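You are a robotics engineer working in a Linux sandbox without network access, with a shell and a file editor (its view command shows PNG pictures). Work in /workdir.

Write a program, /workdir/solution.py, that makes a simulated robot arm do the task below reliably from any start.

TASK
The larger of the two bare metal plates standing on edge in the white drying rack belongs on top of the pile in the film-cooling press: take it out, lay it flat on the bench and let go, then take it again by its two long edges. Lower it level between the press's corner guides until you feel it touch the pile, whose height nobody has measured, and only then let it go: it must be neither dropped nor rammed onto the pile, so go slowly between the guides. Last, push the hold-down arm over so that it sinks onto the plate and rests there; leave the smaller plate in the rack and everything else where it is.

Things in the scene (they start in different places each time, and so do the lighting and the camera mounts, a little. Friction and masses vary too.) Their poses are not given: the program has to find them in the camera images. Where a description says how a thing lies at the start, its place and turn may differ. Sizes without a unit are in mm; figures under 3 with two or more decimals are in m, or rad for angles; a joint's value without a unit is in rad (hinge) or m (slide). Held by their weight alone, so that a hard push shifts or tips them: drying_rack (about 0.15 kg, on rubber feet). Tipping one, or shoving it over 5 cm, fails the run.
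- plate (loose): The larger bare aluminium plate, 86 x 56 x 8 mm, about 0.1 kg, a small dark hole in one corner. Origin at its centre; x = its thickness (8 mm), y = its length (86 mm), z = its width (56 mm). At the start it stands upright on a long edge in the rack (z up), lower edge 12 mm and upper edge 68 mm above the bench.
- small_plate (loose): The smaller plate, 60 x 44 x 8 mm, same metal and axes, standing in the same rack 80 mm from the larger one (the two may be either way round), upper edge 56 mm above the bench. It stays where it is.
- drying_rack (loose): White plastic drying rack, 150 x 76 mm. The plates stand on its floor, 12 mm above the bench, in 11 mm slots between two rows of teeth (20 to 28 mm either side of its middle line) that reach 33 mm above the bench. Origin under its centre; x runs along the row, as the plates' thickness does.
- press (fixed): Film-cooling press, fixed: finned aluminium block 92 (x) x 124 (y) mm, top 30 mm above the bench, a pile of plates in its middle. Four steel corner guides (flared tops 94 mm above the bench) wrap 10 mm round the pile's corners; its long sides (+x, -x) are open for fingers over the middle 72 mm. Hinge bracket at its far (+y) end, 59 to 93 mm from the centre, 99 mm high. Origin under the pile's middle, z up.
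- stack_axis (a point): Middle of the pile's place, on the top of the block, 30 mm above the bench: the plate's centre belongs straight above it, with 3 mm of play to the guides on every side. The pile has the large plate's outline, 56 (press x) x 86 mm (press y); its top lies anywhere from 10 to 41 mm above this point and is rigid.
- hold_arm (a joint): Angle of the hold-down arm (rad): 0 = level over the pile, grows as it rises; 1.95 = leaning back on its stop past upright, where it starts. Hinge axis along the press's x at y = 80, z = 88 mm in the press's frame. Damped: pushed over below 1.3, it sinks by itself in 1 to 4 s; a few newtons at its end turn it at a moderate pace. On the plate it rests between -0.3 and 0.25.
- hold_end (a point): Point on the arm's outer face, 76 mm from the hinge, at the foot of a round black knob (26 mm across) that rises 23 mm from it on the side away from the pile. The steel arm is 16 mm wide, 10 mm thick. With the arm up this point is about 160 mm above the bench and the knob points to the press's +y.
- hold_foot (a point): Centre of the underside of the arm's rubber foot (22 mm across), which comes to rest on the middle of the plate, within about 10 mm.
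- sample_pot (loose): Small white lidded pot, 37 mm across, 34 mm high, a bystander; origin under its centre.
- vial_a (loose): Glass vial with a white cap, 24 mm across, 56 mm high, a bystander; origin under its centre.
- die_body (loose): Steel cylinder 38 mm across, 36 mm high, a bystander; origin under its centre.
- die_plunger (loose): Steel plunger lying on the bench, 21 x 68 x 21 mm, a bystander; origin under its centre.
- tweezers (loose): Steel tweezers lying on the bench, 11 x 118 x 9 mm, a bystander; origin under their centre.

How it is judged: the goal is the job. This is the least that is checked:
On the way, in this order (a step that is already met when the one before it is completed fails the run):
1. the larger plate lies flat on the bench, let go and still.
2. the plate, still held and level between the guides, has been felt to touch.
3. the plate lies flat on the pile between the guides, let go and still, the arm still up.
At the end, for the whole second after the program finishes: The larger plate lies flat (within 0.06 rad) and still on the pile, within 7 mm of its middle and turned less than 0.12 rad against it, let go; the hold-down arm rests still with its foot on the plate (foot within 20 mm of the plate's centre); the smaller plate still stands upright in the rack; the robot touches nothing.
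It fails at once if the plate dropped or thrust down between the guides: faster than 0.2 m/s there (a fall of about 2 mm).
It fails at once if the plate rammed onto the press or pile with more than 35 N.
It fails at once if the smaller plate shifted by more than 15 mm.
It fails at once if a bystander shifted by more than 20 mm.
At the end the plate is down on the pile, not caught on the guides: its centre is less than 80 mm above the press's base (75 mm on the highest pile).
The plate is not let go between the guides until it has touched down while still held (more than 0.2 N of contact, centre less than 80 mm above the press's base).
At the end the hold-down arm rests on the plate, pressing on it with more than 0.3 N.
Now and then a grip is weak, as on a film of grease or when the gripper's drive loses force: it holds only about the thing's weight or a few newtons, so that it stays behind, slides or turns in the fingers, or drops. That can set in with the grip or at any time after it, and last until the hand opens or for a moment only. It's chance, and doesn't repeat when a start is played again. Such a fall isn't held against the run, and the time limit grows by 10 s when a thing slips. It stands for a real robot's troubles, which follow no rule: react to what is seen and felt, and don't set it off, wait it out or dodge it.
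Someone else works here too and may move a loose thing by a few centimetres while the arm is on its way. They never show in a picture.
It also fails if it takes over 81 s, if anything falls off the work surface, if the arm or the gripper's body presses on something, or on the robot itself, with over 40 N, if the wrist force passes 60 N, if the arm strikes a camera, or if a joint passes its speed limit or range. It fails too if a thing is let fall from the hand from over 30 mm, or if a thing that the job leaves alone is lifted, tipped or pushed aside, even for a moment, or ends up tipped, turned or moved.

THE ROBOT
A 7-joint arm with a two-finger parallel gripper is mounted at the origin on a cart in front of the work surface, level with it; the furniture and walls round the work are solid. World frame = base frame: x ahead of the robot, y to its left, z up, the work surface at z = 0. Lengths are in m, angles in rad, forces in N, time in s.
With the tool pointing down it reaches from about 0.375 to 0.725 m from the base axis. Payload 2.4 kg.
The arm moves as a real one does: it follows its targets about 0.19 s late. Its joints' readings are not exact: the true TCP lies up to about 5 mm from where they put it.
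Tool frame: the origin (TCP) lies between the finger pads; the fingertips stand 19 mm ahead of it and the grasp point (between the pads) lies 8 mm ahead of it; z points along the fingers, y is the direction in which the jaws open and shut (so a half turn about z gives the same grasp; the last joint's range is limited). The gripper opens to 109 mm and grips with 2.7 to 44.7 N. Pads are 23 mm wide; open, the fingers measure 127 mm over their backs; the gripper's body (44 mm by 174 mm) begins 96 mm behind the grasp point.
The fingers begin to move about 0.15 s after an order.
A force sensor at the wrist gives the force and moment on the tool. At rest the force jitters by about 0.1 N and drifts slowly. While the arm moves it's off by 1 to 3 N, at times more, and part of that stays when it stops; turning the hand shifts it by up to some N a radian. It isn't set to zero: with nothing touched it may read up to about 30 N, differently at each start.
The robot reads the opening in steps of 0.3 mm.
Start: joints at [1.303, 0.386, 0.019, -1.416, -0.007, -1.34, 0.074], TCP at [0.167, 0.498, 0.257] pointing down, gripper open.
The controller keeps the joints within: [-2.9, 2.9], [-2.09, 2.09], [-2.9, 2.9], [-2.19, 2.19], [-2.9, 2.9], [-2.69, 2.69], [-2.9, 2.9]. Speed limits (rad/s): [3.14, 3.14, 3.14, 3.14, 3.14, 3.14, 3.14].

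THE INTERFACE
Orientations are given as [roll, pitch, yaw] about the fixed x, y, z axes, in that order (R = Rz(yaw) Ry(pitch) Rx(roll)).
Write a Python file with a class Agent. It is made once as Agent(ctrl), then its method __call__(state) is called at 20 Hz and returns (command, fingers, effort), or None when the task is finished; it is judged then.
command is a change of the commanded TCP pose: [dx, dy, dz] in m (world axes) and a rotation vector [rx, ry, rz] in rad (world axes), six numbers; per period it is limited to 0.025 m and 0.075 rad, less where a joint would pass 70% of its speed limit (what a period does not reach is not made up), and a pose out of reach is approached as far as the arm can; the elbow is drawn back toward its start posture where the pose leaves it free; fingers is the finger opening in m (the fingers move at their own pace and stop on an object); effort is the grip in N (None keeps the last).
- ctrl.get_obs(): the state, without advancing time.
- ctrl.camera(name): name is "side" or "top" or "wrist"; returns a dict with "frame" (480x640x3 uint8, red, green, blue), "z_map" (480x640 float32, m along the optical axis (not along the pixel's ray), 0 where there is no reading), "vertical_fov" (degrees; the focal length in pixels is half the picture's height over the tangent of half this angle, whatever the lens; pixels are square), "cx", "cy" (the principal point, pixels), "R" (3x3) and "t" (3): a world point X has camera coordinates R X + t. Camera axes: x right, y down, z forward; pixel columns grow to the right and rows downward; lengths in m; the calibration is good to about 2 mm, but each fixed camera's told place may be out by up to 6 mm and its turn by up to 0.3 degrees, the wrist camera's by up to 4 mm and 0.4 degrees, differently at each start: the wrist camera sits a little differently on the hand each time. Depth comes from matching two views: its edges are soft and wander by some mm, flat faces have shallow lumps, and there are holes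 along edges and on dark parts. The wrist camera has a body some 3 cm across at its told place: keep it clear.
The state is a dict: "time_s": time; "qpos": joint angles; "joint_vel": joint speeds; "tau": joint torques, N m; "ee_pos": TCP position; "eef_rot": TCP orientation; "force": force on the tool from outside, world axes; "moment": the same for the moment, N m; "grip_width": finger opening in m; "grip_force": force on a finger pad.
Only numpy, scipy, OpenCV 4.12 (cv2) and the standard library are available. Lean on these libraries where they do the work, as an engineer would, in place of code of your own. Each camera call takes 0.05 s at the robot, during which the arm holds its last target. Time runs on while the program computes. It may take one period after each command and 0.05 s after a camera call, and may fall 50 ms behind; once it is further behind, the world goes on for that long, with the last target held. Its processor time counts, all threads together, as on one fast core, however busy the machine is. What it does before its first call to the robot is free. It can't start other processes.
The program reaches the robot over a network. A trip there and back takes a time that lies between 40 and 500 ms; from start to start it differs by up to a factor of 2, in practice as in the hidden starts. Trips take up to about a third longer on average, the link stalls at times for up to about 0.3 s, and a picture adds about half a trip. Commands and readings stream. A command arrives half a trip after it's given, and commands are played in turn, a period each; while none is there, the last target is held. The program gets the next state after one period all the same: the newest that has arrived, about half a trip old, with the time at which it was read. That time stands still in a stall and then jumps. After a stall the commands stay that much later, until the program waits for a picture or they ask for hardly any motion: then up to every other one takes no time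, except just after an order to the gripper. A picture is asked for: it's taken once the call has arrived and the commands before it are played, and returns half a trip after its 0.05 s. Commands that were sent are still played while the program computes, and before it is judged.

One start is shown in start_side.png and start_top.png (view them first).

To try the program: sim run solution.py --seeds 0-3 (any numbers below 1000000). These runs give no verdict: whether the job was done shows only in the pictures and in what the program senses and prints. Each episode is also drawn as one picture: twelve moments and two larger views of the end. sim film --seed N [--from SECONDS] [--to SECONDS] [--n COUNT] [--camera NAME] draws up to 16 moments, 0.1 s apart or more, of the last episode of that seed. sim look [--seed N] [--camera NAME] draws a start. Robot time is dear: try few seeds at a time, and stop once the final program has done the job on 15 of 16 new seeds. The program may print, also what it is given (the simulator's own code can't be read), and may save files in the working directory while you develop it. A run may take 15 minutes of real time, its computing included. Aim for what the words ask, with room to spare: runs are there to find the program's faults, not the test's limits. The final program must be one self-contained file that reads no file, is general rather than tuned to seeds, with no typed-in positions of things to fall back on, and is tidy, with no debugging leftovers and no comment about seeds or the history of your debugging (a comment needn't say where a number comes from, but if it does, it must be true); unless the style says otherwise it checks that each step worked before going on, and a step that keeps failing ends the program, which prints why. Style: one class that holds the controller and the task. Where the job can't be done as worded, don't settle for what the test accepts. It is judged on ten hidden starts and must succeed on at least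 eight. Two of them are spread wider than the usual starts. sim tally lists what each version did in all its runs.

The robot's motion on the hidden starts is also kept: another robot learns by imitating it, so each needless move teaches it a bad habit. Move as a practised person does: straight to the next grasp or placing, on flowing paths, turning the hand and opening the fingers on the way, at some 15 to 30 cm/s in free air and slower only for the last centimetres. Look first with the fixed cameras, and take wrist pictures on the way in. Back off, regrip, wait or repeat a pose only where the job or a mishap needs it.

View /workdir/start_side.png

View /workdir/start_top.png

```bash
cd /workdir; ls -la; sim --help; sim run --help; sim film --help; sim look --help; nproc; python3 -V
```

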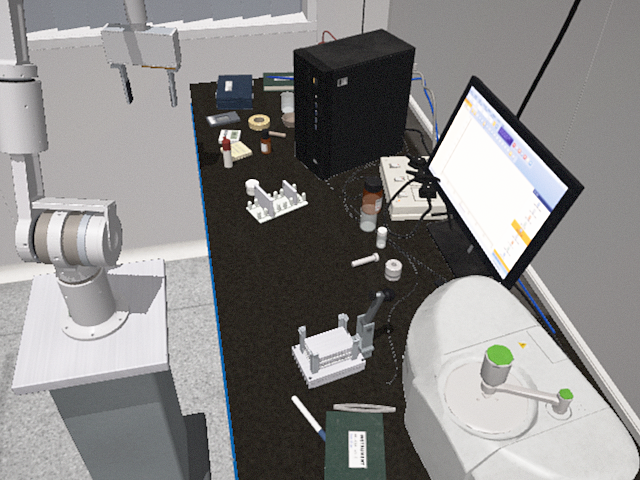

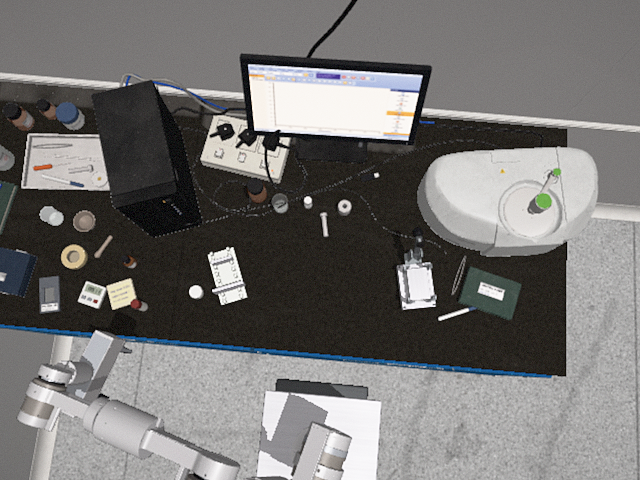

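```text
total 1112
drwxr-xr-x  3 agent agent   4096 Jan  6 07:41 .
drwxr-xr-x 23 root  root    4096 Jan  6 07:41 ..
drwxr-xr-x  2 agent agent   4096 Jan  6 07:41 pics
-rw-r--r--  1 agent agent 554372 Jan  1  1970 start_side.png
-rw-r--r--  1 agent agent 568756 Jan  1  1970 start_top.png
usage: sim [-h] {run,look,film,tally} ...

positional arguments:
  {run,look,film,tally}

options:
  -h, --help            show this help message and exit
usage: sim run [-h] [--seeds SEEDS] [--film] program

positional arguments:
  program

options:
  -h, --help     show this help message and exit
  --seeds SEEDS
  --film
usage: sim film [-h] [--seed SEED] [--from START] [--to STOP] [--n N]
                [--camera CAMERA]

options:
  -h, --help       show this help message and exit
  --seed SEED
  --from START
  --to STOP
  --n N
  --camera CAMERA
usage: sim look [-h] [--seed SEED] [--camera CAMERA]

options:
  -h, --help       show this help message and exit
  --seed SEED
  --camera CAMERA
4
Python 3.13.15
```

```bash
cd /workdir; for s in 1 2 3 4 5 6; do sim look --seed $s --camera top; done; sim look --seed 1 --camera wrist; sim look --seed 1; ls pics; sim tally; python3 -c "import matplotlib; print('mpl')"; pip list 2>/dev/null
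```

```text
picture: /workdir/pics/look_1.png
picture: /workdir/pics/look_2.png
picture: /workdir/pics/look_3.png
picture: /workdir/pics/look_4.png
picture: /workdir/pics/look_5.png
picture: /workdir/pics/look_6.png
picture: /workdir/pics/look_7.png
picture: /workdir/pics/look_8.png
look_1.png
look_2.png
look_3.png
look_4.png
look_5.png
look_6.png
look_7.png
look_8.png
no runs yet
Traceback (most recent call last):
  File "<string>", line 1, in <module>
    import matplotlib; print('mpl')
    ^^^^^^^^^^^^^^^^^
ModuleNotFoundError: No module named 'matplotlib'
```

```bash
cd /workdir; python3 -c "
import cv2,numpy as np
im=[cv2.imread(f'pics/look_{i}.png') for i in range(1,9)]
print([i.shape for i in im])
cv2.imwrite('m.png',np.vstack([np.hstack(im[0:3]),np.hstack(im[3:6])]))"
```

View /workdir/m.png

View /workdir/pics/look_7.png

View /workdir/pics/look_8.png

```text
[(480, 640, 3), (480, 640, 3), (480, 640, 3), (480, 640, 3), (480, 640, 3), (480, 640, 3), (480, 640, 3), (480, 640, 3)]
```

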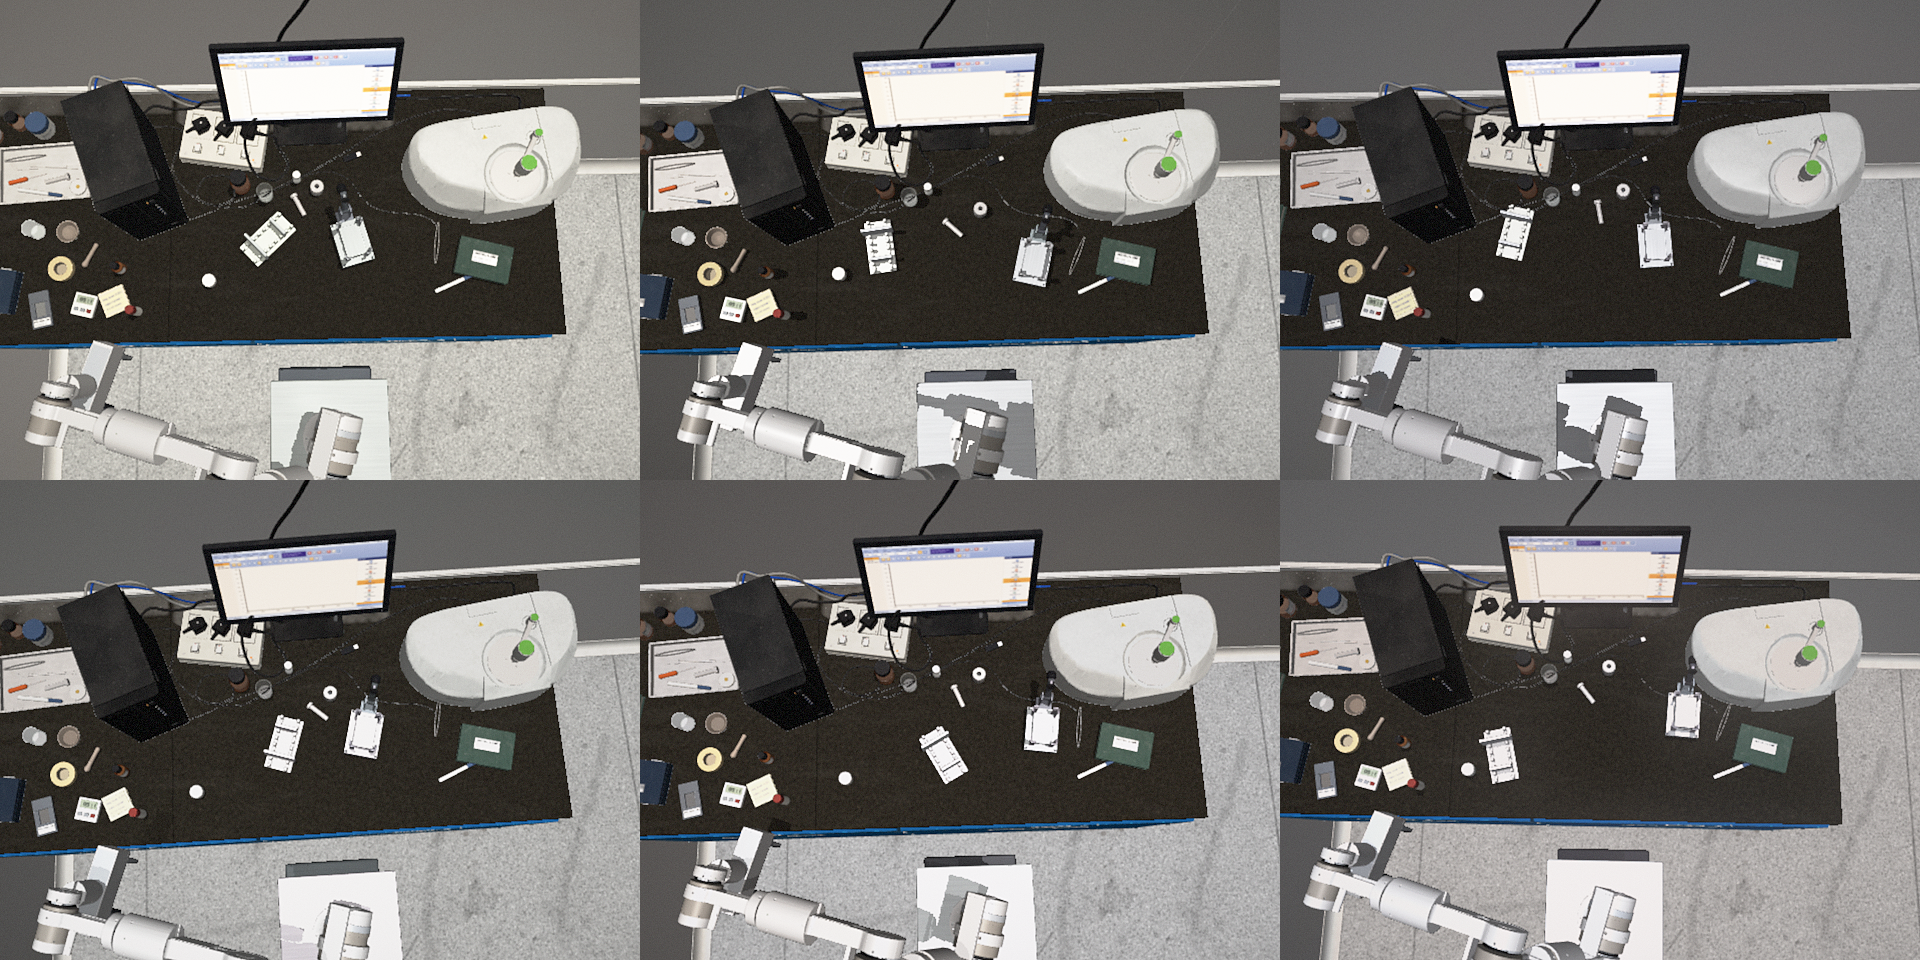

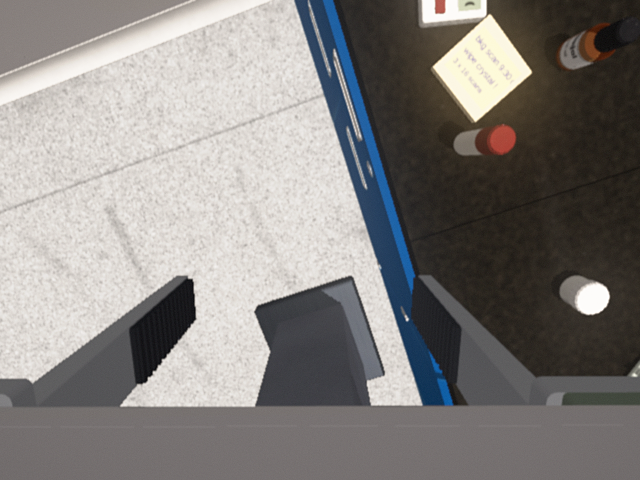

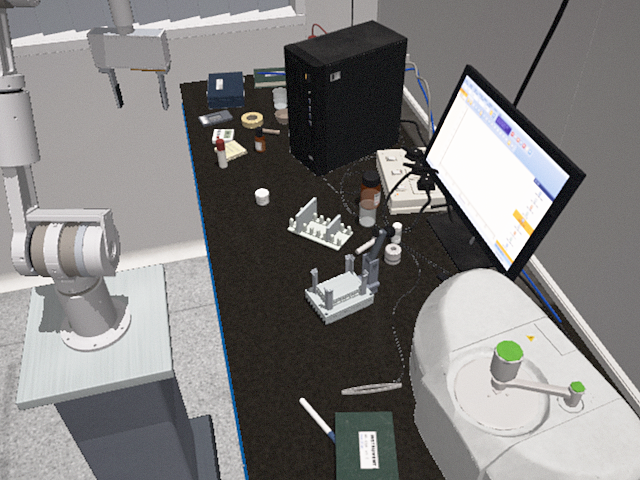

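```bash
cd /workdir; mkdir -p d; cat > cap.py <<'E'
import numpy as np, pickle, time, os
class Agent:
    def __init__(s, ctrl):
        s.c=ctrl
        o=ctrl.get_obs(); print(o)
        d={n:ctrl.camera(n) for n in ('top','side','wrist')}
        d['obs']=o
        print(ctrl.get_obs()['time_s'])
        k=len([f for f in os.listdir('d') if f.startswith('cap')])
        pickle.dump(d,open('d/cap_%d_%d.pkl'%(k,os.getpid()),'wb'))
    def __call__(s, st):
        print(st['time_s'])
        return None
E
sim run cap.py --seeds 0-7; ls d
```

```text
seed 0: ran (1.75 s)
  peaks (forces smoothed over 0.04 s; joint_speed as a share of its limit): {'wrist_N': 0.02, 'joint_speed': 0.0}
  printed:
    {'time_s': 0.0, 'qpos': array([ 1.30103726,  0.38571659,  0.02197224, -1.41925964, -0.00475334,
           -1.33786409,  0.07536806]), 'joint_vel': array([-1.11929434e-03, -8.70537832e-04, -1.00784172e-03,  4.37453985e-05,
            4.78208040e-04,  2.41040960e-04,  2.78054076e-04]), 'tau': array([-1.24016598e-01, -2.41703481e+01, -1.07675372e+00,  8.45771049e+00,
           -3.62093105e-01, -2.17011790e-02,  4.85887763e-02]), 'ee_pos': array([0.16532856, 0.49775264, 0.25625348]), 'eef_rot': array([-3.13804790e+00,  1.42791051e-03,  1.24713483e+00]), 'force': array([  5.22629378,   9.88502091, -16.54720833]), 'moment': array([ 0.24536144, -0.31484409, -0.11252588]), 'grip_force': 0.0, 'grip_width': 0.10888500000000001}
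    0.4167
    0.4167
seed 1: ran (1.72 s)
  peaks (forces smoothed over 0.04 s; joint_speed as a share of its limit): {'wrist_N': 0.02, 'joint_speed': 0.0}
  printed:
    {'time_s': 0.0, 'qpos': array([ 1.30107366,  0.38574995,  0.02192148, -1.41929587, -0.00474305,
           -1.33776781,  0.07529611]), 'joint_vel': array([-0.00096372, -0.00047543,  0.00102194,  0.00096412,  0.00061175,
           -0.00056651,  0.00058285]), 'tau': array([-1.18054981e-01, -2.41259880e+01, -1.05542820e+00,  8.51051622e+00,
           -3.22577697e-01, -4.66379533e-03,  4.78942165e-02]), 'ee_pos': array([0.16533351, 0.49776557, 0.25622482]), 'eef_rot': array([-3.13805413e+00,  1.40082447e-03,  1.24719370e+00]), 'force': array([ 1.42786258, -9.53769663, -4.26999776]), 'moment': array([-0.10427496,  0.02534668, -0.10859437]), 'grip_force': 0.0, 'grip_width': 0.10888500000000001}
    0.4
    0.4
seed 2: ran (1.7 s)
  peaks (forces smoothed over 0.04 s; joint_speed as a share of its limit): {'wrist_N': 0.02, 'joint_speed': 0.0}
  printed:
    {'time_s': 0.0, 'qpos': array([ 1.30112265,  0.3857512 ,  0.02194489, -1.41926303, -0.00478266,
           -1.33773861,  0.07532037]), 'joint_vel': array([ 6.07801296e-04, -5.09520342e-05,  5.10829375e-04, -7.31866929e-04,
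            4.80420380e-04, -1.10936286e-03,  2.53987412e-04]), 'tau': array([-1.24816871e-01, -2.41667055e+01, -1.12172787e+00,  8.45722662e+00,
           -3.49940184e-01, -1.86905226e-02,  6.06321929e-04]), 'ee_pos': array([0.16531663, 0.49779766, 0.25623606]), 'eef_rot': array([-3.13807922e+00,  1.33783319e-03,  1.24724890e+00]), 'force': array([ -0.39218618,  -3.54071319, -14.23071013]), 'moment': array([ 0.11890608,  0.20091157, -0.05463523]), 'grip_force': 0.0, 'grip_width': 0.10888500000000001}
    0.375
    0.375
seed 3: ran (1.79 s)
  peaks (forces smoothed over 0.04 s; joint_speed as a share of its limit): {'wrist_N': 0.02, 'joint_speed': 0.0}
  printed:
    {'time_s': 0.0, 'qpos': array([ 1.30108735,  0.38574465,  0.02190854, -1.41926717, -0.00469406,
           -1.33778699,  0.07533185]), 'joint_vel': array([ 5.24631887e-05,  1.59020152e-04, -3.36695731e-04, -4.84158859e-04,
           -3.50153514e-05, -2.02140146e-03,  1.15247423e-04]), 'tau': array([-7.97798137e-02, -2.41477622e+01, -1.09856795e+00,  8.41671465e+00,
           -3.51093465e-01,  7.05718867e-03,  5.71523576e-02]), 'ee_pos': array([0.16531883, 0.49777357, 0.25623631]), 'eef_rot': array([-3.13801056e+00,  1.38952435e-03,  1.24714819e+00]), 'force': array([4.70044949, 0.06578293, 0.6043672 ]), 'moment': array([ 0.00272298, -0.06612535, -0.03799368]), 'grip_force': 0.0, 'grip_width': 0.10888500000000001}
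    0.4583
    0.4583
seed 4: ran (1.71 s)
  peaks (forces smoothed over 0.04 s; joint_speed as a share of its limit): {'wrist_N': 0.02, 'joint_speed': 0.0}
  printed:
    {'time_s': 0.0, 'qpos': array([ 1.30108224,  0.38575148,  0.02193461, -1.41923798, -0.00473546,
           -1.33778947,  0.07525286]), 'joint_vel': array([-0.000363  , -0.00090237, -0.00061517,  0.00029466,  0.00037302,
           -0.00158719,  0.00011249]), 'tau': array([-1.08897481e-01, -2.42026064e+01, -1.11477857e+00,  8.46536175e+00,
           -3.71273422e-01,  3.97086373e-02, -1.01399051e-02]), 'ee_pos': array([0.16532545, 0.49778607, 0.25624334]), 'eef_rot': array([-3.13803920e+00,  1.36690256e-03,  1.24725555e+00]), 'force': array([-11.79439702,  -1.06349423,  -3.52334797]), 'moment': array([ 0.01627312,  0.36323512, -0.12446358]), 'grip_force': 0.0, 'grip_width': 0.10888500000000001}
    0.3833
    0.3833
seed 5: ran (1.86 s)
  peaks (forces smoothed over 0.04 s; joint_speed as a share of its limit): {'wrist_N': 0.02, 'joint_speed': 0.0}
  printed:
    {'time_s': 0.0, 'qpos': array([ 1.30109009,  0.38571289,  0.02192515, -1.41932268, -0.00472855,
           -1.33783521,  0.07524184]), 'joint_vel': array([-5.77225023e-04, -1.37299304e-03,  1.96778598e-04,  2.71605489e-05,
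            4.33935744e-04, -2.71588860e-03, -5.04342917e-04]), 'tau': array([ -0.090395  , -24.21338067,  -1.07412184,   8.39629596,
            -0.37927831,  -0.02970728,   0.06669146]), 'ee_pos': array([0.16531101, 0.49773765, 0.25623436]), 'eef_rot': array([-3.13804367e+00,  1.45870799e-03,  1.24726492e+00]), 'force': array([  2.19549186, -11.60255633,  -2.29270868]), 'moment': array([-0.68325192, -0.22242371,  0.4863026 ]), 'grip_force': 0.0, 'grip_width': 0.10888500000000001}
    0.5167
    0.5167
seed 6: ran (1.84 s)
  peaks (forces smoothed over 0.04 s; joint_speed as a share of its limit): {'wrist_N': 0.02, 'joint_speed': 0.0}
  printed:
    {'time_s': 0.0, 'qpos': array([ 1.30103399,  0.38570691,  0.02192383, -1.41928278, -0.00479475,
           -1.33774489,  0.07530481]), 'joint_vel': array([ 1.47356606e-05, -9.85655461e-04, -4.66244957e-04,  3.73350993e-04,
            1.81521740e-04, -1.65218583e-03,  2.13241351e-04]), 'tau': array([-7.12779689e-02, -2.41282867e+01, -1.07486058e+00,  8.46566827e+00,
           -3.98879900e-01,  4.04786998e-03,  1.69228644e-02]), 'ee_pos': array([0.16537071, 0.49776689, 0.25625356]), 'eef_rot': array([-3.13809839e+00,  1.31819541e-03,  1.24715925e+00]), 'force': array([-5.0939368 , 13.20524726,  1.45676296]), 'moment': array([0.35045751, 0.12379965, 0.10434783]), 'grip_force': 0.0, 'grip_width': 0.10888500000000001}
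    0.5
    0.5
seed 7: ran (1.86 s)
  peaks (forces smoothed over 0.04 s; joint_speed as a share of its limit): {'wrist_N': 0.02, 'joint_speed': 0.0}
  printed:
    {'time_s': 0.0, 'qpos': array([ 1.30104733,  0.38575273,  0.02191608, -1.41933665, -0.00473517,
           -1.33782342,  0.0753029 ]), 'joint_vel': array([-7.23985693e-06, -3.36537559e-04,  7.46327685e-04, -5.65979594e-04,
            3.57029607e-04, -9.57853794e-04, -2.85914733e-04]), 'tau': array([ -0.03299409, -24.19746507,  -1.14863826,   8.50671886,
            -0.37453503,  -0.0693928 ,   0.05184915]), 'ee_pos': array([0.16533807, 0.49772764, 0.25620919]), 'eef_rot': array([-3.13805588e+00,  1.50021508e-03,  1.24715428e+00]), 'force': array([ 2.78528271, -9.2647254 ,  1.00687466]), 'moment': array([-0.20542657, -0.05539402,  0.02253   ]), 'grip_force': 0.0, 'grip_width': 0.10888500000000001}
    0.5167
    0.5167
8 run
cap_0_989.pkl
cap_1_988.pkl
cap_2_987.pkl
cap_3_984.pkl
cap_4_1021.pkl
cap_5_1024.pkl
cap_6_1018.pkl
cap_7_1027.pkl
```

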